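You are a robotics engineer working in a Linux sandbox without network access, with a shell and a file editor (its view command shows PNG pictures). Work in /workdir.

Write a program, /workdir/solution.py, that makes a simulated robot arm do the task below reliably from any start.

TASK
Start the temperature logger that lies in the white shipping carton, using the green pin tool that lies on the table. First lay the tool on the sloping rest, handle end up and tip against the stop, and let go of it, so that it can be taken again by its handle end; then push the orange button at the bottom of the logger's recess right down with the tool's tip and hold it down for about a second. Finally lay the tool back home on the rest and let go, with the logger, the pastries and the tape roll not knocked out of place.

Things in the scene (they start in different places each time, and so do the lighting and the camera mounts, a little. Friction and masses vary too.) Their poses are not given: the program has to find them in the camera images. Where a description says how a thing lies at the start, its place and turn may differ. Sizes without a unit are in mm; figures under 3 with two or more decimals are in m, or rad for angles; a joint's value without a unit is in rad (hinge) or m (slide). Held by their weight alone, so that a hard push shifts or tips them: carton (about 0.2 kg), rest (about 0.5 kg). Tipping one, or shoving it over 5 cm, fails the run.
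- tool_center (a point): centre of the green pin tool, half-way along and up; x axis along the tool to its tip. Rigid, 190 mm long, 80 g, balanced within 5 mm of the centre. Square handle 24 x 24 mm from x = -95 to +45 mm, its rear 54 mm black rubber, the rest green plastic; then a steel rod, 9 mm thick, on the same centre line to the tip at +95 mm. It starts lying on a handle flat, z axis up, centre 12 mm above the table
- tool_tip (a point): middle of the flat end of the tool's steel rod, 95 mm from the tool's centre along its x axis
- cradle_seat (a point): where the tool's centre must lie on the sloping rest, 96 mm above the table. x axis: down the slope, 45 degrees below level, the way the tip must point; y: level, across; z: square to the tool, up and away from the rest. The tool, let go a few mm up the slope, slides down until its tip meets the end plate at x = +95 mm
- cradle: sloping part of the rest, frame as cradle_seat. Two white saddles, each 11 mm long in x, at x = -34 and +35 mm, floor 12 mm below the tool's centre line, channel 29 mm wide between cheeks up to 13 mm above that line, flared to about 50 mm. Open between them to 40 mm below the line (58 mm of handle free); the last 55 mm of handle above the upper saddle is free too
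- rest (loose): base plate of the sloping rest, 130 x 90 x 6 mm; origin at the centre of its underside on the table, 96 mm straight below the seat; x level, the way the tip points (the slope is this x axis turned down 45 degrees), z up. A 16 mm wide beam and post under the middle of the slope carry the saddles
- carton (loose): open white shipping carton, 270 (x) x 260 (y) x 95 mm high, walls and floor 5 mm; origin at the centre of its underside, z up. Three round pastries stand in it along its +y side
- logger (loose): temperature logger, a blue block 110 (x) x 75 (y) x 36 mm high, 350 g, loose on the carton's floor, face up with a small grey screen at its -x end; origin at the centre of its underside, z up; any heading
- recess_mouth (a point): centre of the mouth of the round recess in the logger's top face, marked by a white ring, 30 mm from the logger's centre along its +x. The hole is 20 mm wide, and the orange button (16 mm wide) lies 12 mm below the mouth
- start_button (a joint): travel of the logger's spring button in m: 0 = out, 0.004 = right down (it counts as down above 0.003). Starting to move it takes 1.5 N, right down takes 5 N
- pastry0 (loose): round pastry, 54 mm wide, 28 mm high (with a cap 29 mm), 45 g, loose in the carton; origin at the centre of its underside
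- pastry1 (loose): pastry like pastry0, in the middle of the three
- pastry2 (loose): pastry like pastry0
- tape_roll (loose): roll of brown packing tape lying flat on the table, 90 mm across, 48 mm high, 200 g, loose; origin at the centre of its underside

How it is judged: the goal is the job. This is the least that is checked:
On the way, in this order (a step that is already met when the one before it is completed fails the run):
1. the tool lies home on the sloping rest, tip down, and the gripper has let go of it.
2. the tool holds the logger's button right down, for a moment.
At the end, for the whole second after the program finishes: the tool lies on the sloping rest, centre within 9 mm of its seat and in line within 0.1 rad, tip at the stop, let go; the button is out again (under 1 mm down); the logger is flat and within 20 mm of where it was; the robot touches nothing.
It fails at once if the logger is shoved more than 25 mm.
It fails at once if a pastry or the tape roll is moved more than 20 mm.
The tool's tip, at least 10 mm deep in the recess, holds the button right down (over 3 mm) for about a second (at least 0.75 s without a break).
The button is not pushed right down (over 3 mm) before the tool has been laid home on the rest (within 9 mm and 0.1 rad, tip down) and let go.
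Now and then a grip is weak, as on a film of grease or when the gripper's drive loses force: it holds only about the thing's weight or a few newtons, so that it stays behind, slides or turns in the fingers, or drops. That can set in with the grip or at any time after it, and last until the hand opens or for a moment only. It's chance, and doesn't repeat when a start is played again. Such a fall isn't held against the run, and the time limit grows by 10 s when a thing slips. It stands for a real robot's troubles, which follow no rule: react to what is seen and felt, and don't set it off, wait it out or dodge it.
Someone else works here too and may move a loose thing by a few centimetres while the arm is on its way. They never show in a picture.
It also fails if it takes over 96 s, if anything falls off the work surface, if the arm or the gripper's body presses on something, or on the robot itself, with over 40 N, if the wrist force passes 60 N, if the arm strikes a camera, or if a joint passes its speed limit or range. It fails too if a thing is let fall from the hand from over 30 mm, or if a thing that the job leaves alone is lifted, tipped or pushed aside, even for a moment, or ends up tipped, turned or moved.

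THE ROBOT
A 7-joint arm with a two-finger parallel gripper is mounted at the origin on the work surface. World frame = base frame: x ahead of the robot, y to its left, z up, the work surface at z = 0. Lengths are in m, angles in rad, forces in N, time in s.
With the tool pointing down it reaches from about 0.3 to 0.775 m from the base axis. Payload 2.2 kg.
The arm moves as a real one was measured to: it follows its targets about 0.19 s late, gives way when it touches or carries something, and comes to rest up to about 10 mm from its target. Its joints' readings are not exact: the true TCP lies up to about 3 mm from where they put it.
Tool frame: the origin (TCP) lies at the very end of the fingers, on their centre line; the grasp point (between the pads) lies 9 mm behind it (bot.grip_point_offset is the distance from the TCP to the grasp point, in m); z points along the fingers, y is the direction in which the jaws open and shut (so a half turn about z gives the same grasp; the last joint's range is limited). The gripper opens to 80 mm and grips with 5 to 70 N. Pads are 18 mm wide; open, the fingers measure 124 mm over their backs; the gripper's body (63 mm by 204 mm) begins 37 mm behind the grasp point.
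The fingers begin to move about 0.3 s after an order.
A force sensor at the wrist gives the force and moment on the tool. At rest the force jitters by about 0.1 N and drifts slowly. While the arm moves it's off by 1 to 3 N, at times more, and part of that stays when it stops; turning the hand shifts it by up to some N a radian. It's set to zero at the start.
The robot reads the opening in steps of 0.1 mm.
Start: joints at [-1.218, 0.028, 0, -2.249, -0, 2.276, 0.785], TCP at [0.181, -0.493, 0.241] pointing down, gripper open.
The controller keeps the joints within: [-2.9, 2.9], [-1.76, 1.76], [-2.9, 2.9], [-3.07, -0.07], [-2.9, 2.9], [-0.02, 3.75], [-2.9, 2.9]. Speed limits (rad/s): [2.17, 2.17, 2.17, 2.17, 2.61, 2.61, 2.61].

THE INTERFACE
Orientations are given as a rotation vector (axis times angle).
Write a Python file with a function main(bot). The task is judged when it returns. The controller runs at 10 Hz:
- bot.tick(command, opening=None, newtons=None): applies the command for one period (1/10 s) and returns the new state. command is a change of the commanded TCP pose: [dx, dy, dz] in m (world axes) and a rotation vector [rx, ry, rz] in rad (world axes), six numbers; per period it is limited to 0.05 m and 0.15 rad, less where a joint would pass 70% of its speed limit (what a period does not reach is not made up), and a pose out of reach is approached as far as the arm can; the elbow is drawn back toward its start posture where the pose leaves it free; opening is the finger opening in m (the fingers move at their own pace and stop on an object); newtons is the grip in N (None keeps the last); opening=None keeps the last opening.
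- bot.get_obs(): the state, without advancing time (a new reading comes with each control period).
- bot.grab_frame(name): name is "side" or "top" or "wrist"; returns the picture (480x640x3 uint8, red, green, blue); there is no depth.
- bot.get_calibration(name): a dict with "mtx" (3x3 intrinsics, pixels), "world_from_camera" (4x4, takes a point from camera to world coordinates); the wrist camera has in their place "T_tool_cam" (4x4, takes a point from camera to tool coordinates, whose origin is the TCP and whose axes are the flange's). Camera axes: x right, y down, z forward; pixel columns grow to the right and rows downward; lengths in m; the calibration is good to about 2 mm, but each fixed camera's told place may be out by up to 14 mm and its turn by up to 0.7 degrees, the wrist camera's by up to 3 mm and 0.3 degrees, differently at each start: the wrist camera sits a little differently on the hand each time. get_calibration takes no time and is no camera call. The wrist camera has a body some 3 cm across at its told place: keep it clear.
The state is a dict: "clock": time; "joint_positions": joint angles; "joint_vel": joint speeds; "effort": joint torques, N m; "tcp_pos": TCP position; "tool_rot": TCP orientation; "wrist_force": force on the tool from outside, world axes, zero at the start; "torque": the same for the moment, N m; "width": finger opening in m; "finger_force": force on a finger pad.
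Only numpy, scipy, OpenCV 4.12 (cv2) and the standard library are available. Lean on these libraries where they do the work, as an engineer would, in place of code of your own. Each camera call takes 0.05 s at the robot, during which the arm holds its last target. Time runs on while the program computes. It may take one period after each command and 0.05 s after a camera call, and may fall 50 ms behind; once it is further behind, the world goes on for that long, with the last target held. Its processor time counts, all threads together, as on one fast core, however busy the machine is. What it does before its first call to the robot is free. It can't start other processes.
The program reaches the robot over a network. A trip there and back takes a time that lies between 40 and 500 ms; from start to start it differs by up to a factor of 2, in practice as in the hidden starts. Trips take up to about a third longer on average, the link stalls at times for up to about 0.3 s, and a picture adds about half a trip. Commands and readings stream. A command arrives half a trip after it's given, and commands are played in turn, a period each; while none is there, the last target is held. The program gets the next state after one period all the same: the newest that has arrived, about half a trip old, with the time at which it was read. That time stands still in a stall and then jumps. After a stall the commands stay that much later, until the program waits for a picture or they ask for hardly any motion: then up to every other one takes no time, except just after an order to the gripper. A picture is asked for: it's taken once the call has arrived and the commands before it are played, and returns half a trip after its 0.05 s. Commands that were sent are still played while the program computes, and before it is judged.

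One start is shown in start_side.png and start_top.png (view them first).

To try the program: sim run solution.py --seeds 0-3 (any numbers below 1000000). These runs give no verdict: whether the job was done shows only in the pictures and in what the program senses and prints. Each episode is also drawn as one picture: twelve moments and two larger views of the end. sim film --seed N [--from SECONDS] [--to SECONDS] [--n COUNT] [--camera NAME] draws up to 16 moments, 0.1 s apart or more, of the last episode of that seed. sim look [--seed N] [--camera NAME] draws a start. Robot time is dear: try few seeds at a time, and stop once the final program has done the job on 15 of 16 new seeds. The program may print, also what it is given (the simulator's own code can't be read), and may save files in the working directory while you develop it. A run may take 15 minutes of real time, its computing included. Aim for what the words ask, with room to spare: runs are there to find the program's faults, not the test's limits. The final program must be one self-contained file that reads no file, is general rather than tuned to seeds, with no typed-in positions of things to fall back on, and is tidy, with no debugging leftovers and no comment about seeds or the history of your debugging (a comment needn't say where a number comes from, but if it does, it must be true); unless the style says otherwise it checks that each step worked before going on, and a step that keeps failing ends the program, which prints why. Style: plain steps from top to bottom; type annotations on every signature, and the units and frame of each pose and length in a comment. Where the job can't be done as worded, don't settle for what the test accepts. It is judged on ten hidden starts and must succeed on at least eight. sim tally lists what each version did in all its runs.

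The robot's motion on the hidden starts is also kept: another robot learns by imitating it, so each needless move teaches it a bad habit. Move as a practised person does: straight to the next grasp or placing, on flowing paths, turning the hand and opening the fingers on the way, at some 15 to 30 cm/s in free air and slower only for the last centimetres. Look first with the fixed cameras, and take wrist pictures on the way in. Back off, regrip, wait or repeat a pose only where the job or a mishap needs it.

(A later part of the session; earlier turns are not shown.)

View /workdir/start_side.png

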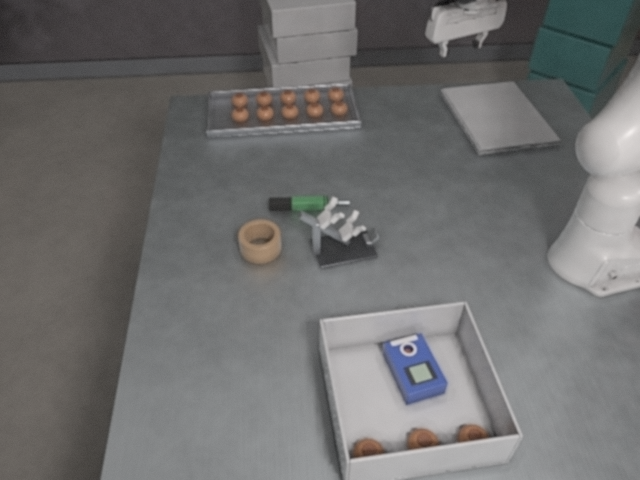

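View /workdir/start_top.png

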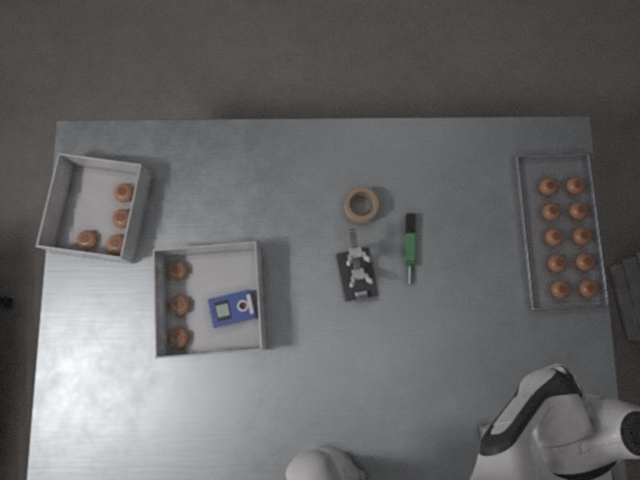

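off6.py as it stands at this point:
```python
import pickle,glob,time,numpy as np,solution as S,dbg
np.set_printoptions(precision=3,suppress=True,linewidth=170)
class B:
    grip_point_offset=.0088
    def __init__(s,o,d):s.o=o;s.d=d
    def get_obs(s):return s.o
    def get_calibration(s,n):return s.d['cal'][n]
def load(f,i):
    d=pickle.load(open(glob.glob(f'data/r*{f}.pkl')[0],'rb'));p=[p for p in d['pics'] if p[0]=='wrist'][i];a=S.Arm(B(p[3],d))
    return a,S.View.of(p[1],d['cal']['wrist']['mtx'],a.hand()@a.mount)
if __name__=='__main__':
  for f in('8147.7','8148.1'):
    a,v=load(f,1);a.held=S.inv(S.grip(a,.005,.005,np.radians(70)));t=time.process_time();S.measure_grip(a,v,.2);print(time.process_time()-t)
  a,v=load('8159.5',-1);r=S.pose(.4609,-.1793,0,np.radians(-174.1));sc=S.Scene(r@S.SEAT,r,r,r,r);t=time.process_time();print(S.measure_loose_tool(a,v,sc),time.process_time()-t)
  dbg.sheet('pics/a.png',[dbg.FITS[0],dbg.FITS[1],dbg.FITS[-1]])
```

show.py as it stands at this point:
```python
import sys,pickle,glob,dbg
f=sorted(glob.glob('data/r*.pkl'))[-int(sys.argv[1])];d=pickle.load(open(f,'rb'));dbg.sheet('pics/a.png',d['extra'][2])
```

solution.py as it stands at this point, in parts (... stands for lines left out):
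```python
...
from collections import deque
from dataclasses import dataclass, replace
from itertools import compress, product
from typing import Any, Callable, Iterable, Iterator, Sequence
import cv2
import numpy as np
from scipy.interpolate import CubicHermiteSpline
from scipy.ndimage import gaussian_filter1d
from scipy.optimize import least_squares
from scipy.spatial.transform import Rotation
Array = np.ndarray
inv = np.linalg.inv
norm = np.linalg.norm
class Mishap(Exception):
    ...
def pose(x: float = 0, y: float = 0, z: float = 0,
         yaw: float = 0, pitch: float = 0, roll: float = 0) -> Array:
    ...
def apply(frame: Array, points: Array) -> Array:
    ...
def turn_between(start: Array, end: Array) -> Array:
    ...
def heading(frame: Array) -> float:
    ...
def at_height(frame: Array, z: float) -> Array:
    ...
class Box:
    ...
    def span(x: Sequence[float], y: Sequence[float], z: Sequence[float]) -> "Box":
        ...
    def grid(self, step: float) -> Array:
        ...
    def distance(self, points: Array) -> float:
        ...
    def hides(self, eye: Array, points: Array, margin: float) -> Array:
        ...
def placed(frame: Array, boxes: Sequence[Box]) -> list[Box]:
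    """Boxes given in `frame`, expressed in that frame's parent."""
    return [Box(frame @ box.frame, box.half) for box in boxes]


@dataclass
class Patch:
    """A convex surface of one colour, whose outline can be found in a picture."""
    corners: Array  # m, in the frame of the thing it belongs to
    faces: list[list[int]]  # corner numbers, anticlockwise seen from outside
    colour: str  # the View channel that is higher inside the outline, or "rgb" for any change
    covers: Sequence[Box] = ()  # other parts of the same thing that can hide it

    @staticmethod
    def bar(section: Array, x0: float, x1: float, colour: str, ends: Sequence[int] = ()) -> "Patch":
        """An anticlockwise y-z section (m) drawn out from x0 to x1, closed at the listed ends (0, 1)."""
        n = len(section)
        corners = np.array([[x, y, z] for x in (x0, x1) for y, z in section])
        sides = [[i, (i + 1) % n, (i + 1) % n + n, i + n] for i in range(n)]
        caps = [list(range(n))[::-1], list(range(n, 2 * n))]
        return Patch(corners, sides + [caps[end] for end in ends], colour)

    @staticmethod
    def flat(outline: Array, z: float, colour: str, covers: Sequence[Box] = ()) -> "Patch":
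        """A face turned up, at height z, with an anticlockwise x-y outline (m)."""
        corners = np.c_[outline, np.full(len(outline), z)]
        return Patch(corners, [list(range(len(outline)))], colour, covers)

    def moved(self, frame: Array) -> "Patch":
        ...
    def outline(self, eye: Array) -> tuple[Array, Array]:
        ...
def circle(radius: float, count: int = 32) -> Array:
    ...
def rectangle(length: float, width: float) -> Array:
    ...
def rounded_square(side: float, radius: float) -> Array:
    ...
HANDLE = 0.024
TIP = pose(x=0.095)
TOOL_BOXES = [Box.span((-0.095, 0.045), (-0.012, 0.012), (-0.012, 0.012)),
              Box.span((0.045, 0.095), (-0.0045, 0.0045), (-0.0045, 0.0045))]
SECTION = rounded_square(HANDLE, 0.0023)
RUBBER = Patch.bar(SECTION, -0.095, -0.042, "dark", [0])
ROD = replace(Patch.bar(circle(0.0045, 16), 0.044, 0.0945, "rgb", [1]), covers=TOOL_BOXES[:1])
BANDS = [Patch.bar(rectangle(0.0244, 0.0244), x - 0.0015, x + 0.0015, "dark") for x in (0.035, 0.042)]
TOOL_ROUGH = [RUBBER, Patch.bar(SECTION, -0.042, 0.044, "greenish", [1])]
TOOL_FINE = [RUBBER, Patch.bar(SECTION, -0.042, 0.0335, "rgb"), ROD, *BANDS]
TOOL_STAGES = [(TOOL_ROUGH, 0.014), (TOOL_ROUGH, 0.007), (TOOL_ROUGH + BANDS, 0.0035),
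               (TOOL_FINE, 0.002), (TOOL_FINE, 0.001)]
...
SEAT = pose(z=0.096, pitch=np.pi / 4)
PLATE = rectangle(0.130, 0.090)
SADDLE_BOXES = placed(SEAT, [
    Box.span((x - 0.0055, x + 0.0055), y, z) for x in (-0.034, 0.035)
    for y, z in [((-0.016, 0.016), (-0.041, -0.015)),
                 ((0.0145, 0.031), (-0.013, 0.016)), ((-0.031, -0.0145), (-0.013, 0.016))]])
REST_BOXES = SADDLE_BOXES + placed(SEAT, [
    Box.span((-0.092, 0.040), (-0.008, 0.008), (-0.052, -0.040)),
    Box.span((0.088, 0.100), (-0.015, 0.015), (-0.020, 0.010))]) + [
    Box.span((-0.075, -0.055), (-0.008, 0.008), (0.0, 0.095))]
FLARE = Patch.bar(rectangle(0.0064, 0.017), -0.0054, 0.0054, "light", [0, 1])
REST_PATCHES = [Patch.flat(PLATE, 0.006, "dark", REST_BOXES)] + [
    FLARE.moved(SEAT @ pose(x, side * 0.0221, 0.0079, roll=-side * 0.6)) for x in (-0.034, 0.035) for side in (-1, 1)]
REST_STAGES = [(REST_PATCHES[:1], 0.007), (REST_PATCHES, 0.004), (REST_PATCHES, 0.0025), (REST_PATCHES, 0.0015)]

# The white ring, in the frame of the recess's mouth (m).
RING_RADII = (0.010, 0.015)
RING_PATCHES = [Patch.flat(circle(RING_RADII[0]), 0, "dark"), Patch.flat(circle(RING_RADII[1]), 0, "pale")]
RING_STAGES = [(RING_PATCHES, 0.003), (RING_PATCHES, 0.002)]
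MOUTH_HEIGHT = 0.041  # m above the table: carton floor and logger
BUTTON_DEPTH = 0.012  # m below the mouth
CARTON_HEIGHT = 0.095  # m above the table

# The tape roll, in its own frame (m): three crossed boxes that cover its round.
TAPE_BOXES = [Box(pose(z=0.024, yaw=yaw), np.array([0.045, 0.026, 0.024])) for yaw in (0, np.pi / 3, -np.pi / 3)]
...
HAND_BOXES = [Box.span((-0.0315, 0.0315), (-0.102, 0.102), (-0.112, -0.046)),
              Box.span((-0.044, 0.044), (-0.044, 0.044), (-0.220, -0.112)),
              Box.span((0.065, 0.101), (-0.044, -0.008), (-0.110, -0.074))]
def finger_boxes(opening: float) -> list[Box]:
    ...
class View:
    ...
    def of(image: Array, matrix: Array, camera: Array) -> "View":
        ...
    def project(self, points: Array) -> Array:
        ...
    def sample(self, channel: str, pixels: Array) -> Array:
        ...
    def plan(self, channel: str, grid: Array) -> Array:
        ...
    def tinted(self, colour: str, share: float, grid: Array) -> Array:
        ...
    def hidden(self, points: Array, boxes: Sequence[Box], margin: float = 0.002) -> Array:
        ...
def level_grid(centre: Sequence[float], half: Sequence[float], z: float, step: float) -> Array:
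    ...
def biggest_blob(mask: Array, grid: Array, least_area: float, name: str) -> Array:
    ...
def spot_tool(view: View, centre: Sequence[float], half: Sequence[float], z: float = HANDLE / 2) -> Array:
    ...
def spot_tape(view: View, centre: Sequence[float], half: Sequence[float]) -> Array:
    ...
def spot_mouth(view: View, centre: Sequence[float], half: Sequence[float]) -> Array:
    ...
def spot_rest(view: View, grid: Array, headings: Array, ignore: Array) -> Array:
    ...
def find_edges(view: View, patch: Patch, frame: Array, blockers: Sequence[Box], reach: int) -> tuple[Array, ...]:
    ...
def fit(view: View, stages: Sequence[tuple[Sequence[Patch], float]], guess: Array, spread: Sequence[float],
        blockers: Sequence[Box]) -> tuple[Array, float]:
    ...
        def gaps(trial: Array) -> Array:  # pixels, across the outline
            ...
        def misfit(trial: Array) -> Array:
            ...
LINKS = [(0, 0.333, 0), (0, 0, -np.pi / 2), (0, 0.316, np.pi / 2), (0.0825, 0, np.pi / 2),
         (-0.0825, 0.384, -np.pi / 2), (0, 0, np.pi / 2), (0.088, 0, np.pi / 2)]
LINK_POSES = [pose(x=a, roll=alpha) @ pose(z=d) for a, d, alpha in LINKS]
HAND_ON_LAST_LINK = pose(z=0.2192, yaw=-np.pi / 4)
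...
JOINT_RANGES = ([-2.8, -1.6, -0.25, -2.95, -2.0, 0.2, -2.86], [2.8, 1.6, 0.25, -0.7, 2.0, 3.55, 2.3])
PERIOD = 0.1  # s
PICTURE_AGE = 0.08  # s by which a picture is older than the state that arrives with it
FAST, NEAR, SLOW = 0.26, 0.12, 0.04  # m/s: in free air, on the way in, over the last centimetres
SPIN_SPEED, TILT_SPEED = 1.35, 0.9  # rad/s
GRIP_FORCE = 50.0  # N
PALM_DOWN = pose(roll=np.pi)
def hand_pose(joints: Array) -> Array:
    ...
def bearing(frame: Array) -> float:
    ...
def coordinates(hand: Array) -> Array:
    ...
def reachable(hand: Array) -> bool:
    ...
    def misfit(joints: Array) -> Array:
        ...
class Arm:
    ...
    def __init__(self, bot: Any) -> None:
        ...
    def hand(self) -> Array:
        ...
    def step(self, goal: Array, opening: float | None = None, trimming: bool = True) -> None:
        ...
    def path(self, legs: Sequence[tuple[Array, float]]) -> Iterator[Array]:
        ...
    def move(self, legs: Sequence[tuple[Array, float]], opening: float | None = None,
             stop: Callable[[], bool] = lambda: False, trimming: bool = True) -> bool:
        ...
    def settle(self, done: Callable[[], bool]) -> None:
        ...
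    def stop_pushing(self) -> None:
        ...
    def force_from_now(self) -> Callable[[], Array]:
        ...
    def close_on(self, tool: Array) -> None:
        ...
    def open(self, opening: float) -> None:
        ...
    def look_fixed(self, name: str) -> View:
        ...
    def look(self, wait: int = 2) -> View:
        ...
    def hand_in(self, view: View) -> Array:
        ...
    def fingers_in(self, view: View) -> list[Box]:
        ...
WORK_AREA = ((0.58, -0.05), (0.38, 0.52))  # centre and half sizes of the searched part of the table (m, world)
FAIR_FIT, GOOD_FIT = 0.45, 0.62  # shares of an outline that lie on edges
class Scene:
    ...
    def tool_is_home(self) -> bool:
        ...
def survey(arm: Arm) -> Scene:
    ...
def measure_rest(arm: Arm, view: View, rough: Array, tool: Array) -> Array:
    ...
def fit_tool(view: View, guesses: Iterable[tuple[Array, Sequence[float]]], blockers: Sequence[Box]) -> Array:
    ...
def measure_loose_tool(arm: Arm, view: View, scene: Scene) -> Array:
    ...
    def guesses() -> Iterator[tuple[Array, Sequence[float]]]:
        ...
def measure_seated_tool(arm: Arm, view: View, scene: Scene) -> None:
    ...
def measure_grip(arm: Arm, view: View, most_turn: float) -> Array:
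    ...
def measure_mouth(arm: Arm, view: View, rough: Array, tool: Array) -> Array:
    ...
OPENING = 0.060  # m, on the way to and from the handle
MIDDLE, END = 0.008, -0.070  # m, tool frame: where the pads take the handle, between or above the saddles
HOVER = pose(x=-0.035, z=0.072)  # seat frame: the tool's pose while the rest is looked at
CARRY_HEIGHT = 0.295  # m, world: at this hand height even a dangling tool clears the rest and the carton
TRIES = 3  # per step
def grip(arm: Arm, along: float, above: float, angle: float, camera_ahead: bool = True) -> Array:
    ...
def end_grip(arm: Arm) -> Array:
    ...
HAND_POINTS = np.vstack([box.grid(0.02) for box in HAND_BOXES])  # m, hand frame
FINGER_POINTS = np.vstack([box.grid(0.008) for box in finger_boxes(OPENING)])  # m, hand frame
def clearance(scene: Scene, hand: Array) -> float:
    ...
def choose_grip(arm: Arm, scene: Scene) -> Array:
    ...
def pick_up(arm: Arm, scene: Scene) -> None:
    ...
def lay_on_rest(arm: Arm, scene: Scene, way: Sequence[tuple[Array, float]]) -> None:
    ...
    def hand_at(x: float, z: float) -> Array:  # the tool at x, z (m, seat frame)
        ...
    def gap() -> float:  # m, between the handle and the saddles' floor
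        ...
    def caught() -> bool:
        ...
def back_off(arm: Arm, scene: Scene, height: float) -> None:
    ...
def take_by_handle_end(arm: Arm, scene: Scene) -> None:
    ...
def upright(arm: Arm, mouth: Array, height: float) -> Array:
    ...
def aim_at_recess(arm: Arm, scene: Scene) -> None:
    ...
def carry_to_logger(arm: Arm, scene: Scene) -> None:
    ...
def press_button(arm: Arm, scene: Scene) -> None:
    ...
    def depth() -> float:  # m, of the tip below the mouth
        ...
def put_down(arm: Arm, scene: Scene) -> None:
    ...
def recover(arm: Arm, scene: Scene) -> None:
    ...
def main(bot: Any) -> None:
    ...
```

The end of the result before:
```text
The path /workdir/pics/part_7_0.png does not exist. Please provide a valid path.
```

```bash
cd /workdir; cat > an4.py <<'E'
import pickle,glob,sys,numpy as np,solution as S
np.set_printoptions(precision=1,suppress=True,linewidth=200,sign=' ',floatmode='fixed')
for f in sorted(glob.glob('data/r*.pkl'))[int(sys.argv[1]):]:
    d=pickle.load(open(f,'rb'));ev=d['extra'][0];G=d['extra'][1];L=d['log']
    pics=[p[4] for p in d['pics']]
    for k,(i,n) in enumerate(ev):
        if n!='measure_grip':continue
        last=[m for a,m in ev[:k] if m in('lay_on_rest','take_by_handle_end','carry_to_logger','press_button')][-1]
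        if last!='lay_on_rest':continue
        e=min([a for a,m in ev[k+1:] if m in('open','look','recover')]+[len(L)])
        if e-i<10:continue
        j0=i+np.argmin([G[j][0][2,3] for j in range(i,e)]);g=G[j0][0];yaw=S.heading(g);ahead=abs(yaw)>1.5;yaw=yaw if ahead else yaw+np.pi;R=(S.pose(yaw=yaw)@S.SEAT)[:3,:3]
        end=g[2,3]>.12;zf=0 if f>'data/r17992189' else 2
        pts=g[:3,3]+np.outer([.103,.034] if end else [.025,-.044],R[:,0]);loc=S.apply(S.inv(g),pts)
        rows=[]
        for j in range(i,e):
            o=L[j][3];H=S.hand_pose(o['joint_positions']);p=(S.apply(H,loc)-pts)@R*1e3;rows.append((p[:,2].mean()+zf,p[0,1],p[1,1],*(o['wrist_force']@R),*(o['torque']@R*100)))
        r=np.array(rows);r=r[:r[:,0].argmin()+1];b=r[(r[:,0]>19)&(r[:,0]<40)][:,3:].mean(0);print(f[12:-4],'end' if end else 'mid',ahead,end=' ')
        for lo,hi in[(12,17),(7,12),(-5,7)]:
            m=r[(r[:,0]>lo)&(r[:,0]<=hi)]
            if len(m):x=m[:,3:]-b;print('| y',m[0,1:3],'Fz',f'{x[:,2].max():4.1f}','Mx,My,Mz',np.array([c[abs(c).argmax()] for c in x[:,3:].T]).round().astype(int),end=' ')
        print()
E
python3 an4.py 0 2>&1
```

View /workdir/pics/part_1_7.png

```text
7792.2 mid True | y [ 2.9  2.8] Fz  1.8 Mx,My,Mz [-14  -7  -6] | y [ 1.1  1.1] Fz  2.7 Mx,My,Mz [ 3 -7  2] | y [-0.8 -0.7] Fz  0.6 Mx,My,Mz [ 0  2  1] 
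7792.2 end True | y [ 0.6  0.4] Fz  3.0 Mx,My,Mz [  4 -69  -9] | y [ 0.4  0.4] Fz  3.2 Mx,My,Mz [  4 -70   4] | y [-0.4 -0.1] Fz  3.1 Mx,My,Mz [  4 -47   3] 
8159.5 mid True | y [-9.3 -8.6] Fz  1.9 Mx,My,Mz [ 14 -10   9] | y [-6.5 -6.1] Fz  0.8 Mx,My,Mz [ -9 -10  -6] | y [-0.6 -0.9] Fz  0.4 Mx,My,Mz [-11  -6  -8] 
8159.5 end True | y [ 3.4  2.1] Fz  0.8 Mx,My,Mz [ -4 -13  -9] | y [ 1.2  0.6] Fz  2.6 Mx,My,Mz [ 10 -45  13] | y [-0.3  0.5] Fz  2.5 Mx,My,Mz [ 10 -44  14] 
8161.3 mid True | y [ 0.9  1.1] Fz  1.0 Mx,My,Mz [ 1  6  0] | y [ 0.5  0.7] Fz  0.5 Mx,My,Mz [-1  7  1] | y [-0.0  0.1] Fz  0.6 Mx,My,Mz [ 0  6  0] 
8161.3 end True | y [ 1.5  1.5] Fz  3.4 Mx,My,Mz [  3 -66   2] | y [ 0.9  1.4] Fz  3.5 Mx,My,Mz [  6 -55  11] | y [-1.6 -0.6] Fz  0.9 Mx,My,Mz [10 -5 23] 
8761.5 mid True | y [-0.3 -0.2] Fz  0.0 Mx,My,Mz [-10   3  -5] | y [ 0.5  0.5] Fz  0.3 Mx,My,Mz [-6  2 -2] | y [ 0.4  0.3] Fz  0.3 Mx,My,Mz [-3  4 -2] 
8761.5 end True | y [ 0.9  0.2] Fz  0.2 Mx,My,Mz [ 1  1  1] | y [ 0.2 -0.2] Fz -0.1 Mx,My,Mz [ 2  0  0] | y [-0.2 -0.4] Fz  0.2 Mx,My,Mz [ 2 -2  2] 
8764.0 mid True | y [ 1.7  1.2] Fz  1.5 Mx,My,Mz [ 4  3  2] | y [ 2.1  1.9] Fz  2.1 Mx,My,Mz [ 6 -9  2] 
8764.0 mid True | y [-0.1  0.1] Fz -0.8 Mx,My,Mz [ 1  4  1] | y [-0.0  0.2] Fz -0.5 Mx,My,Mz [ 1  3  2] | y [ 0.5  0.5] Fz  0.6 Mx,My,Mz [-5 -9  2] 
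8764.0 mid True | y [-0.1  0.4] Fz  0.2 Mx,My,Mz [ 1  4  1] | y [-0.4 -0.0] Fz  0.2 Mx,My,Mz [ 1  5  1] | y [-0.6 -0.3] Fz  0.1 Mx,My,Mz [ 0  5  1] 
8764.0 end True | y [-0.9 -0.7] Fz  0.7 Mx,My,Mz [ 1 -1  0] | y [-0.9 -0.7] Fz  0.6 Mx,My,Mz [ 1 -2  0] | y [-0.8 -0.6] Fz  0.6 Mx,My,Mz [ 1 -2  1] 
8764.4 mid False | y [-0.1 -0.7] Fz  0.6 Mx,My,Mz [-1  3 -1] | y [-0.6 -0.3] Fz  0.9 Mx,My,Mz [-1 -3  1] | y [ 0.5  0.9] Fz  0.2 Mx,My,Mz [-1 -4  1] 
8764.4 end True | y [ 0.4 -0.7] Fz  0.7 Mx,My,Mz [ 0  2 -1] | y [ 0.8 -0.0] Fz  2.6 Mx,My,Mz [ -7 -45 -17] 
8764.4 end True | y [-2.4 -2.1] Fz  0.1 Mx,My,Mz [-10   5 -19] | y [ 1.6  1.4] Fz  0.1 Mx,My,Mz [ -8  -1 -18] | y [ 1.7  1.3] Fz  0.0 Mx,My,Mz [ -8  -1 -20] 
8765.1 mid False | y [-3.1 -3.3] Fz -0.4 Mx,My,Mz [ 9  1  3] | y [-2.9 -3.2] Fz  0.5 Mx,My,Mz [-1  1 -2] | y [-2.2 -2.3] Fz  0.3 Mx,My,Mz [-2 -1 -2] 
8765.1 end True | y [ 1.4  0.7] Fz -0.7 Mx,My,Mz [-1  2 -1] | y [ 1.6  1.0] Fz  3.2 Mx,My,Mz [ -9 -54 -27] 
8765.1 end True | y [-2.9 -2.3] Fz -0.1 Mx,My,Mz [ 1  5  1] | y [ 0.1  0.5] Fz  0.1 Mx,My,Mz [ 2  3  1] | y [ 1.5  1.5] Fz  0.0 Mx,My,Mz [-2  1 -4] 
8909.4 mid True | y [-1.0 -0.6] Fz  0.2 Mx,My,Mz [-2  1 -1] | y [-2.2 -1.8] Fz -0.1 Mx,My,Mz [ 1  1  1] | y [-2.2 -2.0] Fz  0.3 Mx,My,Mz [ 0 -3  0] 
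8909.4 end True | y [-0.0  0.2] Fz  0.0 Mx,My,Mz [-1 -1 -1] | y [-0.7 -0.4] Fz -0.3 Mx,My,Mz [ 2 -1  1] | y [-1.2 -0.9] Fz -0.5 Mx,My,Mz [ 1  0  0] 
8909.6 mid True | y [-0.1 -0.8] Fz -0.0 Mx,My,Mz [ 0  0 -1] | y [-0.1 -0.9] Fz  0.2 Mx,My,Mz [-1 -1 -1] | y [ 0.1 -0.6] Fz  0.3 Mx,My,Mz [ 0 -2  1] 
8909.6 end True | y [-2.4 -1.2] Fz -0.0 Mx,My,Mz [-1  0  0] | y [-2.4 -1.4] Fz -0.1 Mx,My,Mz [ 1  1  0] | y [-1.8 -1.0] Fz -0.2 Mx,My,Mz [-1  1 -1] 
8913.0 mid True | y [ 2.5  1.7] Fz -0.1 Mx,My,Mz [ 1 -1 -1] | y [ 1.9  1.3] Fz  0.5 Mx,My,Mz [-1 -1 -1] | y [-0.0  0.0] Fz  0.4 Mx,My,Mz [ 1 -3 -1] 
8913.0 end True | y [-0.8 -0.6] Fz -0.3 Mx,My,Mz [-1  0 -1] | y [-0.2 -0.1] Fz -0.4 Mx,My,Mz [-1 -1 -2] | y [ 0.4  0.3] Fz  0.7 Mx,My,Mz [-2 -3 -3] 
8959.9 mid True | y [-1.7 -0.5] Fz -0.0 Mx,My,Mz [ 2  3  3] | y [-0.1  0.7] Fz  0.1 Mx,My,Mz [ 3  5  3] | y [ 0.7  1.2] Fz  2.6 Mx,My,Mz [-6  5  4] 
8959.9 end True | y [ 0.5  2.1] Fz  4.3 Mx,My,Mz [ -4 -82  -4] | y [ 0.6  2.1] Fz  4.1 Mx,My,Mz [  2 -78  11] | y [-0.1  1.0] Fz  4.0 Mx,My,Mz [ -3 -74   3] 
8959.9 mid False | y [-2.0 -2.4] Fz -0.0 Mx,My,Mz [ 2  0  0] | y [-0.9 -1.3] Fz -0.2 Mx,My,Mz [ 1  1  2] | y [ 1.0  0.8] Fz  0.3 Mx,My,Mz [ 3  1  2]
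```

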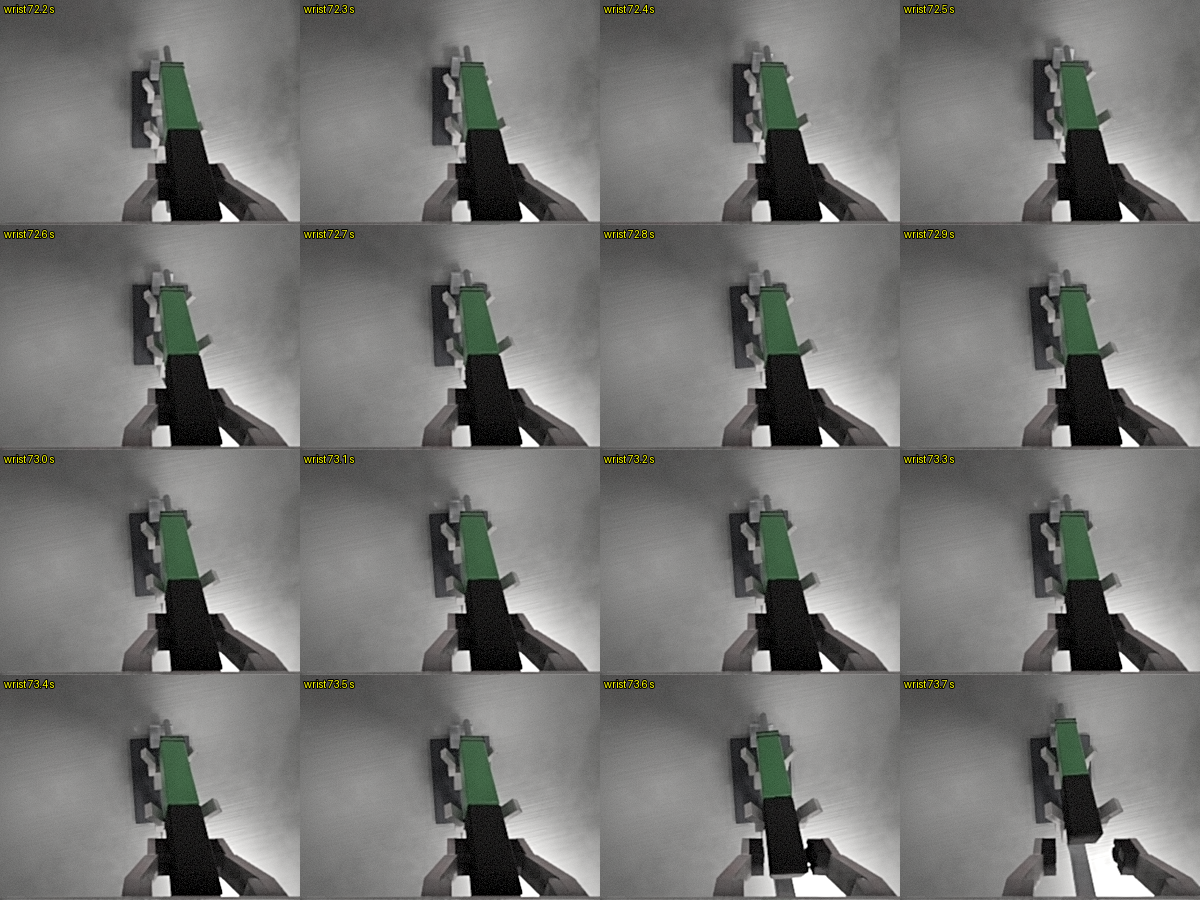

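```bash
cd /workdir; python3 - <<'E'
import pickle,numpy as np
np.set_printoptions(precision=2,suppress=True,linewidth=200)
d=pickle.load(open('data/r1799218959.9.pkl','rb'))
for l in d['log'][::3]:
    o=l[3]
    if 15<o['clock']<23.5: print(round(o['clock'],1),o['tcp_pos'],o['joint_positions'])
E
python3 - <<'E'
s=open('/workdir/solution.py').read()
s=s.replace('''REST_PATCHES = [Patch.flat(PLATE, 0.006, "dark", REST_BOXES)] + [''','''BASE = Patch.bar(rectangle(0.090, 0.006), -0.065, 0.065, "dark", [0, 1]).moved(pose(z=0.003))
REST_PATCHES = [replace(BASE, covers=REST_BOXES)] + [''')
s=s.replace('''    def flat(outline: Array, z: float, colour: str, covers: Sequence[Box] = ()) -> "Patch":
        """A face turned up, at height z, with an anticlockwise x-y outline (m)."""
        corners = np.c_[outline, np.full(len(outline), z)]
        return Patch(corners, [list(range(len(outline)))], colour, covers)''','''    def flat(outline: Array, colour: str) -> "Patch":
        """A face turned up, with an anticlockwise x-y outline (m)."""
        return Patch(np.c_[outline, np.zeros(len(outline))], [list(range(len(outline)))], colour)''')
s=s.replace('RING_RADII[0]), 0, "dark"','RING_RADII[0]), "dark"').replace('RING_RADII[1]), 0, "pale"','RING_RADII[1]), "pale"')
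open('/workdir/solution.py','w').write(s)
E
cat > off9.py <<'E'
import pickle,glob,numpy as np,solution as S,dbg,cv2,io,contextlib
from scipy.interpolate import CubicHermiteSpline as CH
from off6 import B
def view(d,p):
    a=S.Arm(B(p[3],d));b,c=p[2],p[3]
    q=CH([b['clock'],c['clock']+1e-6],[b['joint_positions'],c['joint_positions']],[b['joint_vel'],c['joint_vel']])(max(b['clock'],c['clock']-.08))
    return a,S.View.of(p[1],d['cal']['wrist']['mtx'],S.hand_pose(q)@a.mount)
if __name__=='__main__':
  keep=[]
  for f in sorted(glob.glob('data/r*.pkl'))[5:]:
    d=pickle.load(open(f,'rb'));ev=d['extra'][0]
    for k,(i,n) in enumerate(ev):
        if n!='measure_grip':continue
        last=[m for a,m in ev[:k] if m in('lay_on_rest','take_by_handle_end','carry_to_logger','press_button')][-1]
        if last!='lay_on_rest':continue
        p=[p for p in d['pics'] if p[4]==i][-1];a,v=view(d,p);H=a.hand_in(v);ahead=abs(S.heading(H))>1.5;end=(H[:3,2]@[-1,0,0])>.1
        g=S.end_grip(a) if end else S.grip(a,.01,.005,1.0,ahead)
        with contextlib.redirect_stdout(io.StringIO()):
            try:T=S.fit_tool(v,[(H@S.inv(g),(0.01, 0.002, 0.005, 0.015, 0.1, 0.01))],a.fingers_in(v))
            except S.Mishap:T=H@S.inv(g)
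        r=T@S.inv(S.SEAT@S.HOVER);r=S.pose(*r[:2,3],0,S.heading(r));print(f[12:-4],'end' if end else 'mid',ahead,end='')
        try:S.measure_rest(a,v,r,T)
        except S.Mishap as e:print(e)
        if not end and len(keep)<9 and (not ahead or '8959' in f or '8764' in f):keep.append(dbg.FITS[-1])
  dbg.sheet('pics/a.png',keep)
E
python3 off9.py
```

View /workdir/pics/a.png

```text
15.2 [ 0.55 -0.33  0.1 ] [-0.83  0.83  0.54 -1.5  -0.79  1.77 -2.8 ]
15.5 [ 0.54 -0.31  0.16] [-0.89  0.7   0.6  -1.57 -0.71  1.73 -2.82]
15.8 [ 0.51 -0.28  0.17] [-1.05  0.53  0.68 -1.83 -0.55  1.94 -2.76]
16.1 [ 0.47 -0.24  0.17] [-1.21  0.3   0.76 -2.18 -0.31  2.25 -2.73]
16.4 [ 0.43 -0.2   0.17] [-1.24  0.03  0.79 -2.5   0.08  2.53 -2.82]
16.7 [ 0.38 -0.17  0.16] [-0.94 -0.18  0.57 -2.78  0.37  2.78 -2.87]
17.0 [ 0.36 -0.16  0.16] [-0.81 -0.25  0.48 -2.89  0.45  2.89 -2.87]
17.5 [ 0.36 -0.16  0.16] [-0.77 -0.25  0.43 -2.89  0.46  2.9  -2.87]
17.8 [ 0.36 -0.17  0.18] [-0.76 -0.29  0.41 -2.88  0.46  2.86 -2.87]
18.1 [ 0.37 -0.16  0.24] [-0.76 -0.45  0.38 -2.82  0.44  2.64 -2.85]
18.4 [ 0.37 -0.17  0.28] [-0.75 -0.54  0.33 -2.74  0.35  2.45 -2.83]
18.7 [ 0.38 -0.2   0.31] [-0.7  -0.43  0.2  -2.56  0.14  2.26 -2.86]
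19.0 [ 0.4  -0.24  0.3 ] [-0.33 -0.22 -0.2  -2.36 -0.04  2.14 -2.87]
19.3 [ 0.42 -0.25  0.3 ] [ 0.12 -0.17 -0.64 -2.27 -0.13  2.09 -2.87]
19.6 [ 0.42 -0.26  0.29] [ 0.58 -0.17 -1.08 -2.21 -0.21  2.05 -2.87]
19.9 [ 0.42 -0.27  0.26] [ 1.02 -0.16 -1.53 -2.2  -0.27  2.06 -2.87]
20.2 [ 0.43 -0.29  0.23] [ 1.4  -0.25 -1.89 -2.16 -0.48  2.06 -2.83]
20.5 [ 0.44 -0.3   0.18] [ 1.58 -0.45 -2.05 -2.11 -0.69  2.04 -2.75]
20.8 [ 0.45 -0.31  0.14] [ 1.66 -0.61 -2.12 -2.04 -0.82  1.98 -2.72]
21.1 [ 0.46 -0.31  0.13] [ 1.7  -0.67 -2.13 -1.98 -0.87  1.94 -2.71]
21.4 [ 0.46 -0.31  0.12] [ 1.72 -0.72 -2.14 -1.96 -0.91  1.93 -2.68]
21.7 [ 0.49 -0.3   0.11] [ 1.79 -0.78 -2.14 -1.89 -0.93  1.89 -2.65]
22.0 [ 0.51 -0.29  0.1 ] [ 1.86 -0.84 -2.16 -1.83 -0.95  1.87 -2.62]
22.3 [ 0.52 -0.28  0.08] [ 1.91 -0.9  -2.19 -1.78 -0.98  1.87 -2.6 ]
22.6 [ 0.53 -0.28  0.06] [ 1.94 -0.95 -2.21 -1.74 -1.    1.87 -2.58]
22.9 [ 0.53 -0.28  0.05] [ 1.95 -0.98 -2.21 -1.73 -1.02  1.87 -2.58]
23.2 [ 0.54 -0.3   0.03] [ 2.01 -1.02 -2.26 -1.65 -1.07  1.82 -2.6 ]
8761.5 mid True   fit rest pos [ 445.6 -169.7   -1.6] ypr [-176.9   -0.2    0.4] d [ 0.9  2.4 -1.6] [ 0.6 -0.2  0.4] sup 0.93
8761.5 end True   fit rest pos [ 445.4 -175.6    0.7] ypr [-177.2    0.     0.7] d [-2.   0.2  0.7] [0.7 0.  0.7] sup 0.89
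8764.0 mid True   fit rest pos [558.  -92.6  -1.9] ypr [173.7  -0.3   0.2] d [-5.7  1.3 -1.9] [-2.8 -0.3  0.2] sup 0.82
8764.0 mid True   fit rest pos [562.5 -92.4  -1.9] ypr [175.4  -0.2  -0. ] d [-6.7  0.8 -1.9] [-2.  -0.2 -0. ] sup 0.79
8764.0 mid True   fit rest pos [562.7 -92.2  -2. ] ypr [175.4  -0.2   0. ] d [-4.2 -2.3 -2. ] [-0.2 -0.2  0. ] sup 0.74
8764.0 end True   fit rest pos [563.  -97.2   0.5] ypr [175.2   0.    0.8] d [-1.8  1.6  0.5] [1.1 0.  0.8] sup 0.88
8764.4 mid False   fit rest pos [ 460.8 -165.6   -2.9] ypr [-167.6   -0.3   -0.1] d [-2.4 -0.9 -2.9] [-1.3 -0.3 -0.1] sup 0.87
8764.4 end True   fit rest pos [ 462.7 -181.7    0.1] ypr [-168.3    0.1    0.9] d [-2.  -1.1  0.1] [-1.4  0.1  0.9] sup 0.76
8764.4 end True   fit rest pos [ 466.9 -181.7   -2.3] ypr [-168.1   -0.2    1. ] d [-2.5 -2.2 -2.3] [ 1.  -0.2  1. ] sup 0.83
8765.1 mid False   fit rest pos [423.1 -91.1  -0.4] ypr [-167.5   -0.3   -0.2] d [ 0.4 -1.2 -0.4] [ 0.1 -0.3 -0.2] sup 1.0
8765.1 end True   fit rest pos [ 425.2 -103.2    0.5] ypr [-167.8   -0.     0.9] d [-1.2 -0.2  0.5] [-1.6 -0.   0.9] sup 0.85
8765.1 end True   fit rest pos [ 429.7 -103.    -1.2] ypr [-166.5   -0.2    0.9] d [ 0.6 -1.7 -1.2] [ 1.8 -0.2  0.9] sup 0.79
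8909.4 mid True   fit rest pos [482.  -56.6  -4.3] ypr [166.5  -0.1  -0.1] d [-7.6  0.5 -4.3] [-2.7 -0.1 -0.1] sup 0.91
8909.4 end True   fit rest pos [479.5 -61.7  -0.2] ypr [166.9   0.2   0.8] d [ 0.1  0.8 -0.2] [1.4 0.2 0.8] sup 0.85
8909.6 mid True   fit rest pos [584.9 -11.6  -4.7] ypr [168.6  -0.   -0.1] d [-7.   2.  -4.7] [-2.  -0.  -0.1] sup 0.92
8909.6 end True   fit rest pos [582.4 -16.1  -1.7] ypr [168.6   0.2   0.8] d [-2.6  1.8 -1.7] [-0.1  0.2  0.8] sup 0.92
8913.0 mid True   fit rest pos [665.4 -88.9  -1.8] ypr [172.4  -0.1  -0.2] d [-4.4  0.4 -1.8] [-2.3 -0.1 -0.2] sup 0.96
8913.0 end True   fit rest pos [663.7 -93.   -0.2] ypr [172.4   0.    0.7] d [-0.9  2.1 -0.2] [-1.   0.   0.7] sup 0.92
8959.9 mid True   fit rest pos [ 392.7 -167.6   -1.9] ypr [165.8  -0.2   0. ] d [-5.   1.2 -1.9] [-0.  -0.2  0. ] sup 0.77
8959.9 mid False   fit rest pos [ 399.3 -185.5   -0.1] ypr [148.   -0.1  -0.1] d [-5.7 -1.2 -0.1] [ 2.1 -0.1 -0.1] sup 0.19
the rest cannot be made out
8959.9 mid True   fit rest pos [ 392.3 -168.    -1.9] ypr [165.8  -0.2   0.1] d [-2.  -1.7 -1.9] [-1.6 -0.2  0.1] sup 0.67
8959.9 end True   fit rest pos [ 392.2 -171.8   -1.4] ypr [165.9  -0.    0.3] d [-8.   0.1 -1.4] [ 1.8 -0.   0.3] sup 0.86
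8959.9 mid False   fit rest pos [ 412.  -173.    -1.1] ypr [171.2  -0.5   0.1] d [-0.6  0.6 -1.1] [-2.6 -0.5  0.1] sup 0.73
```

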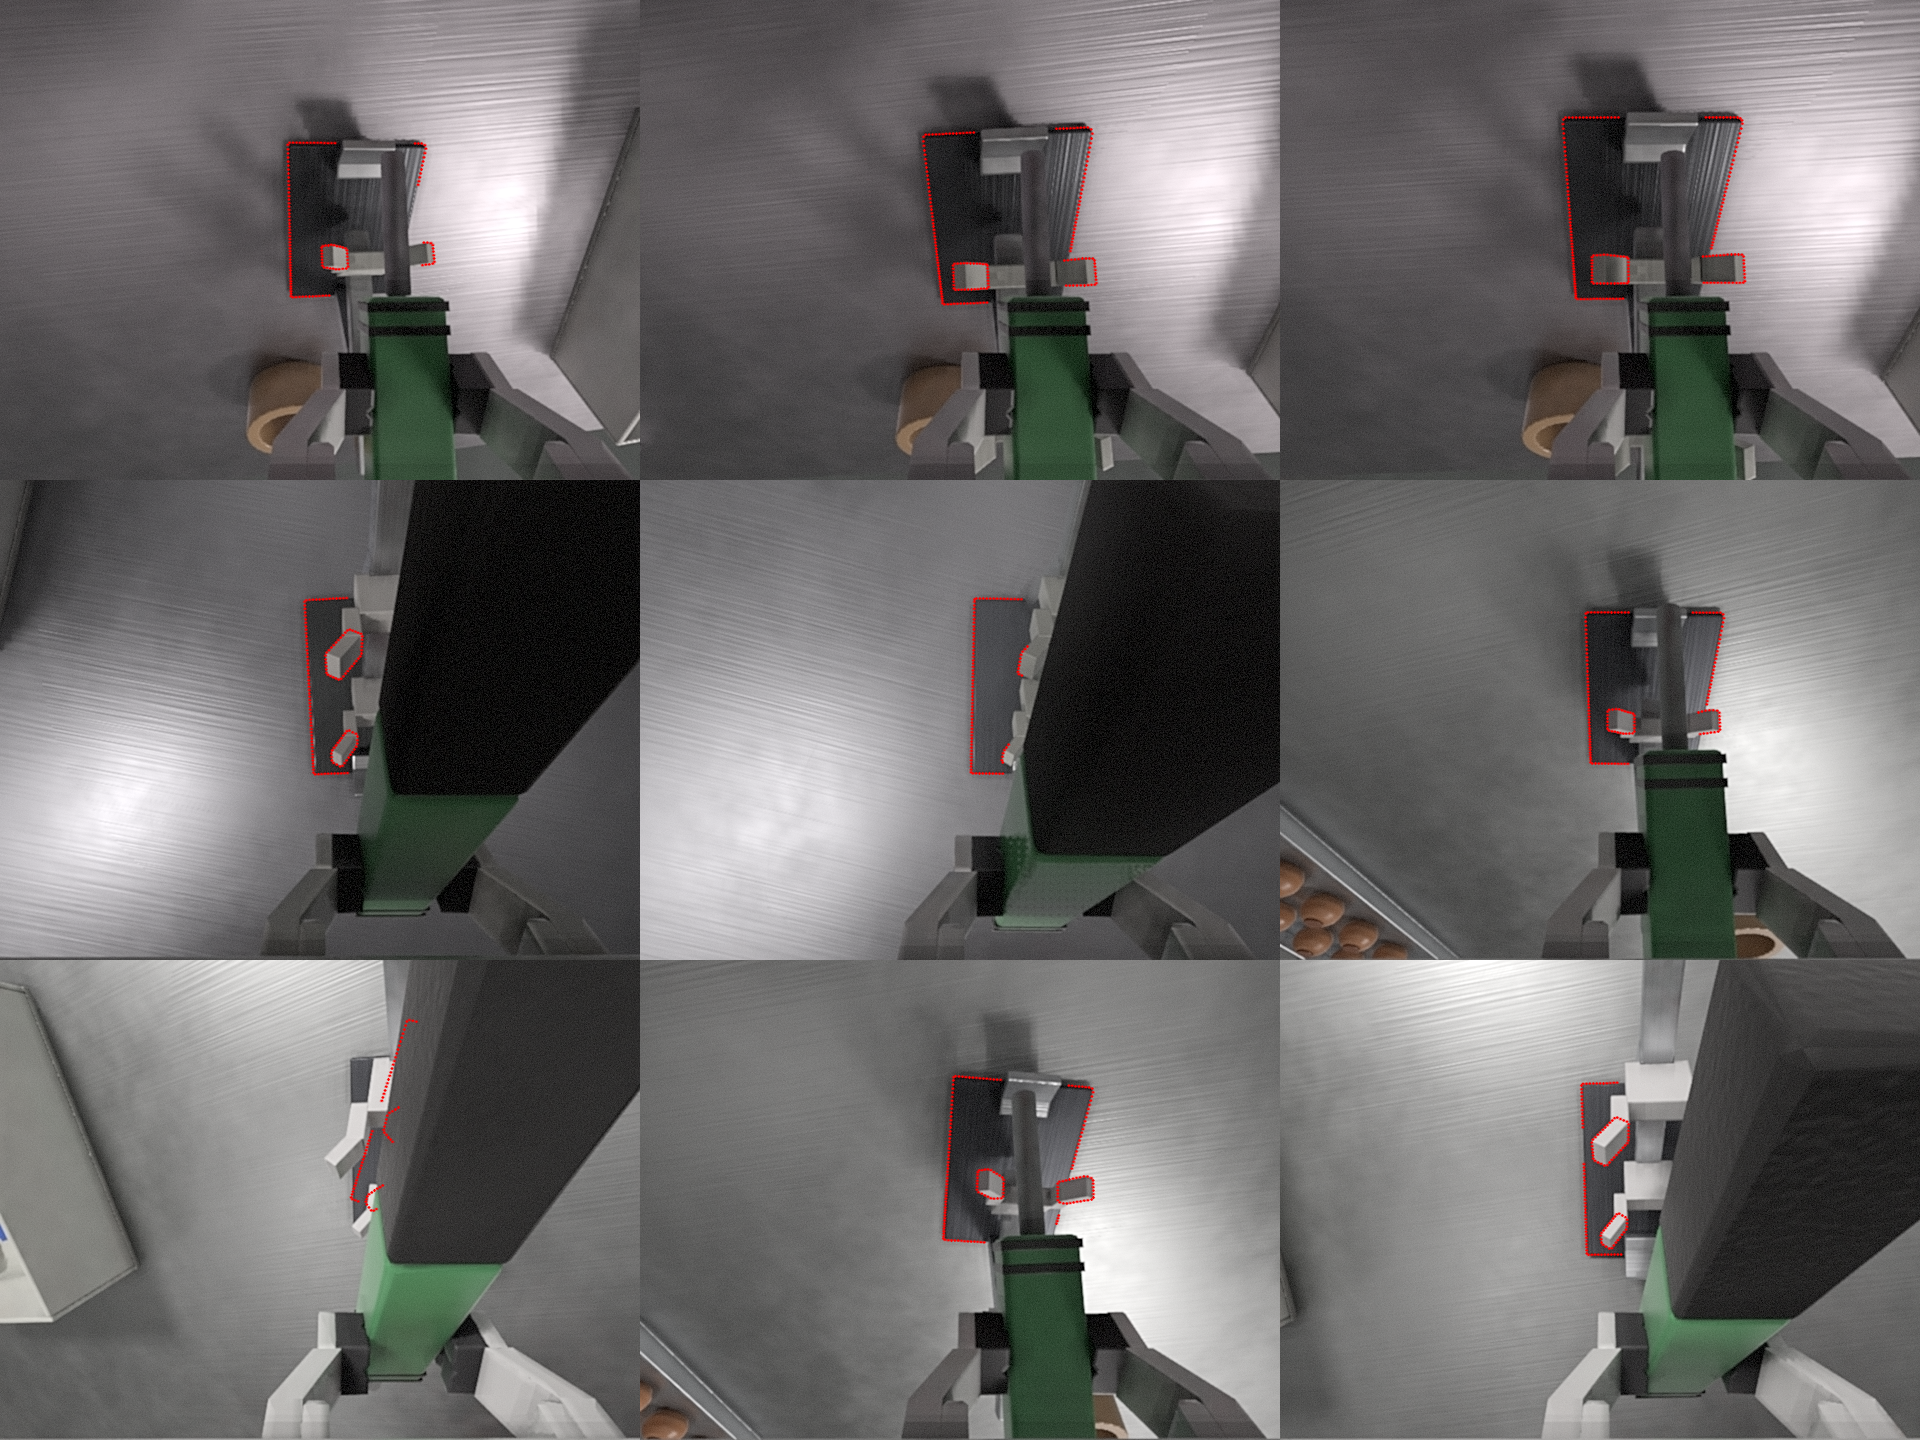

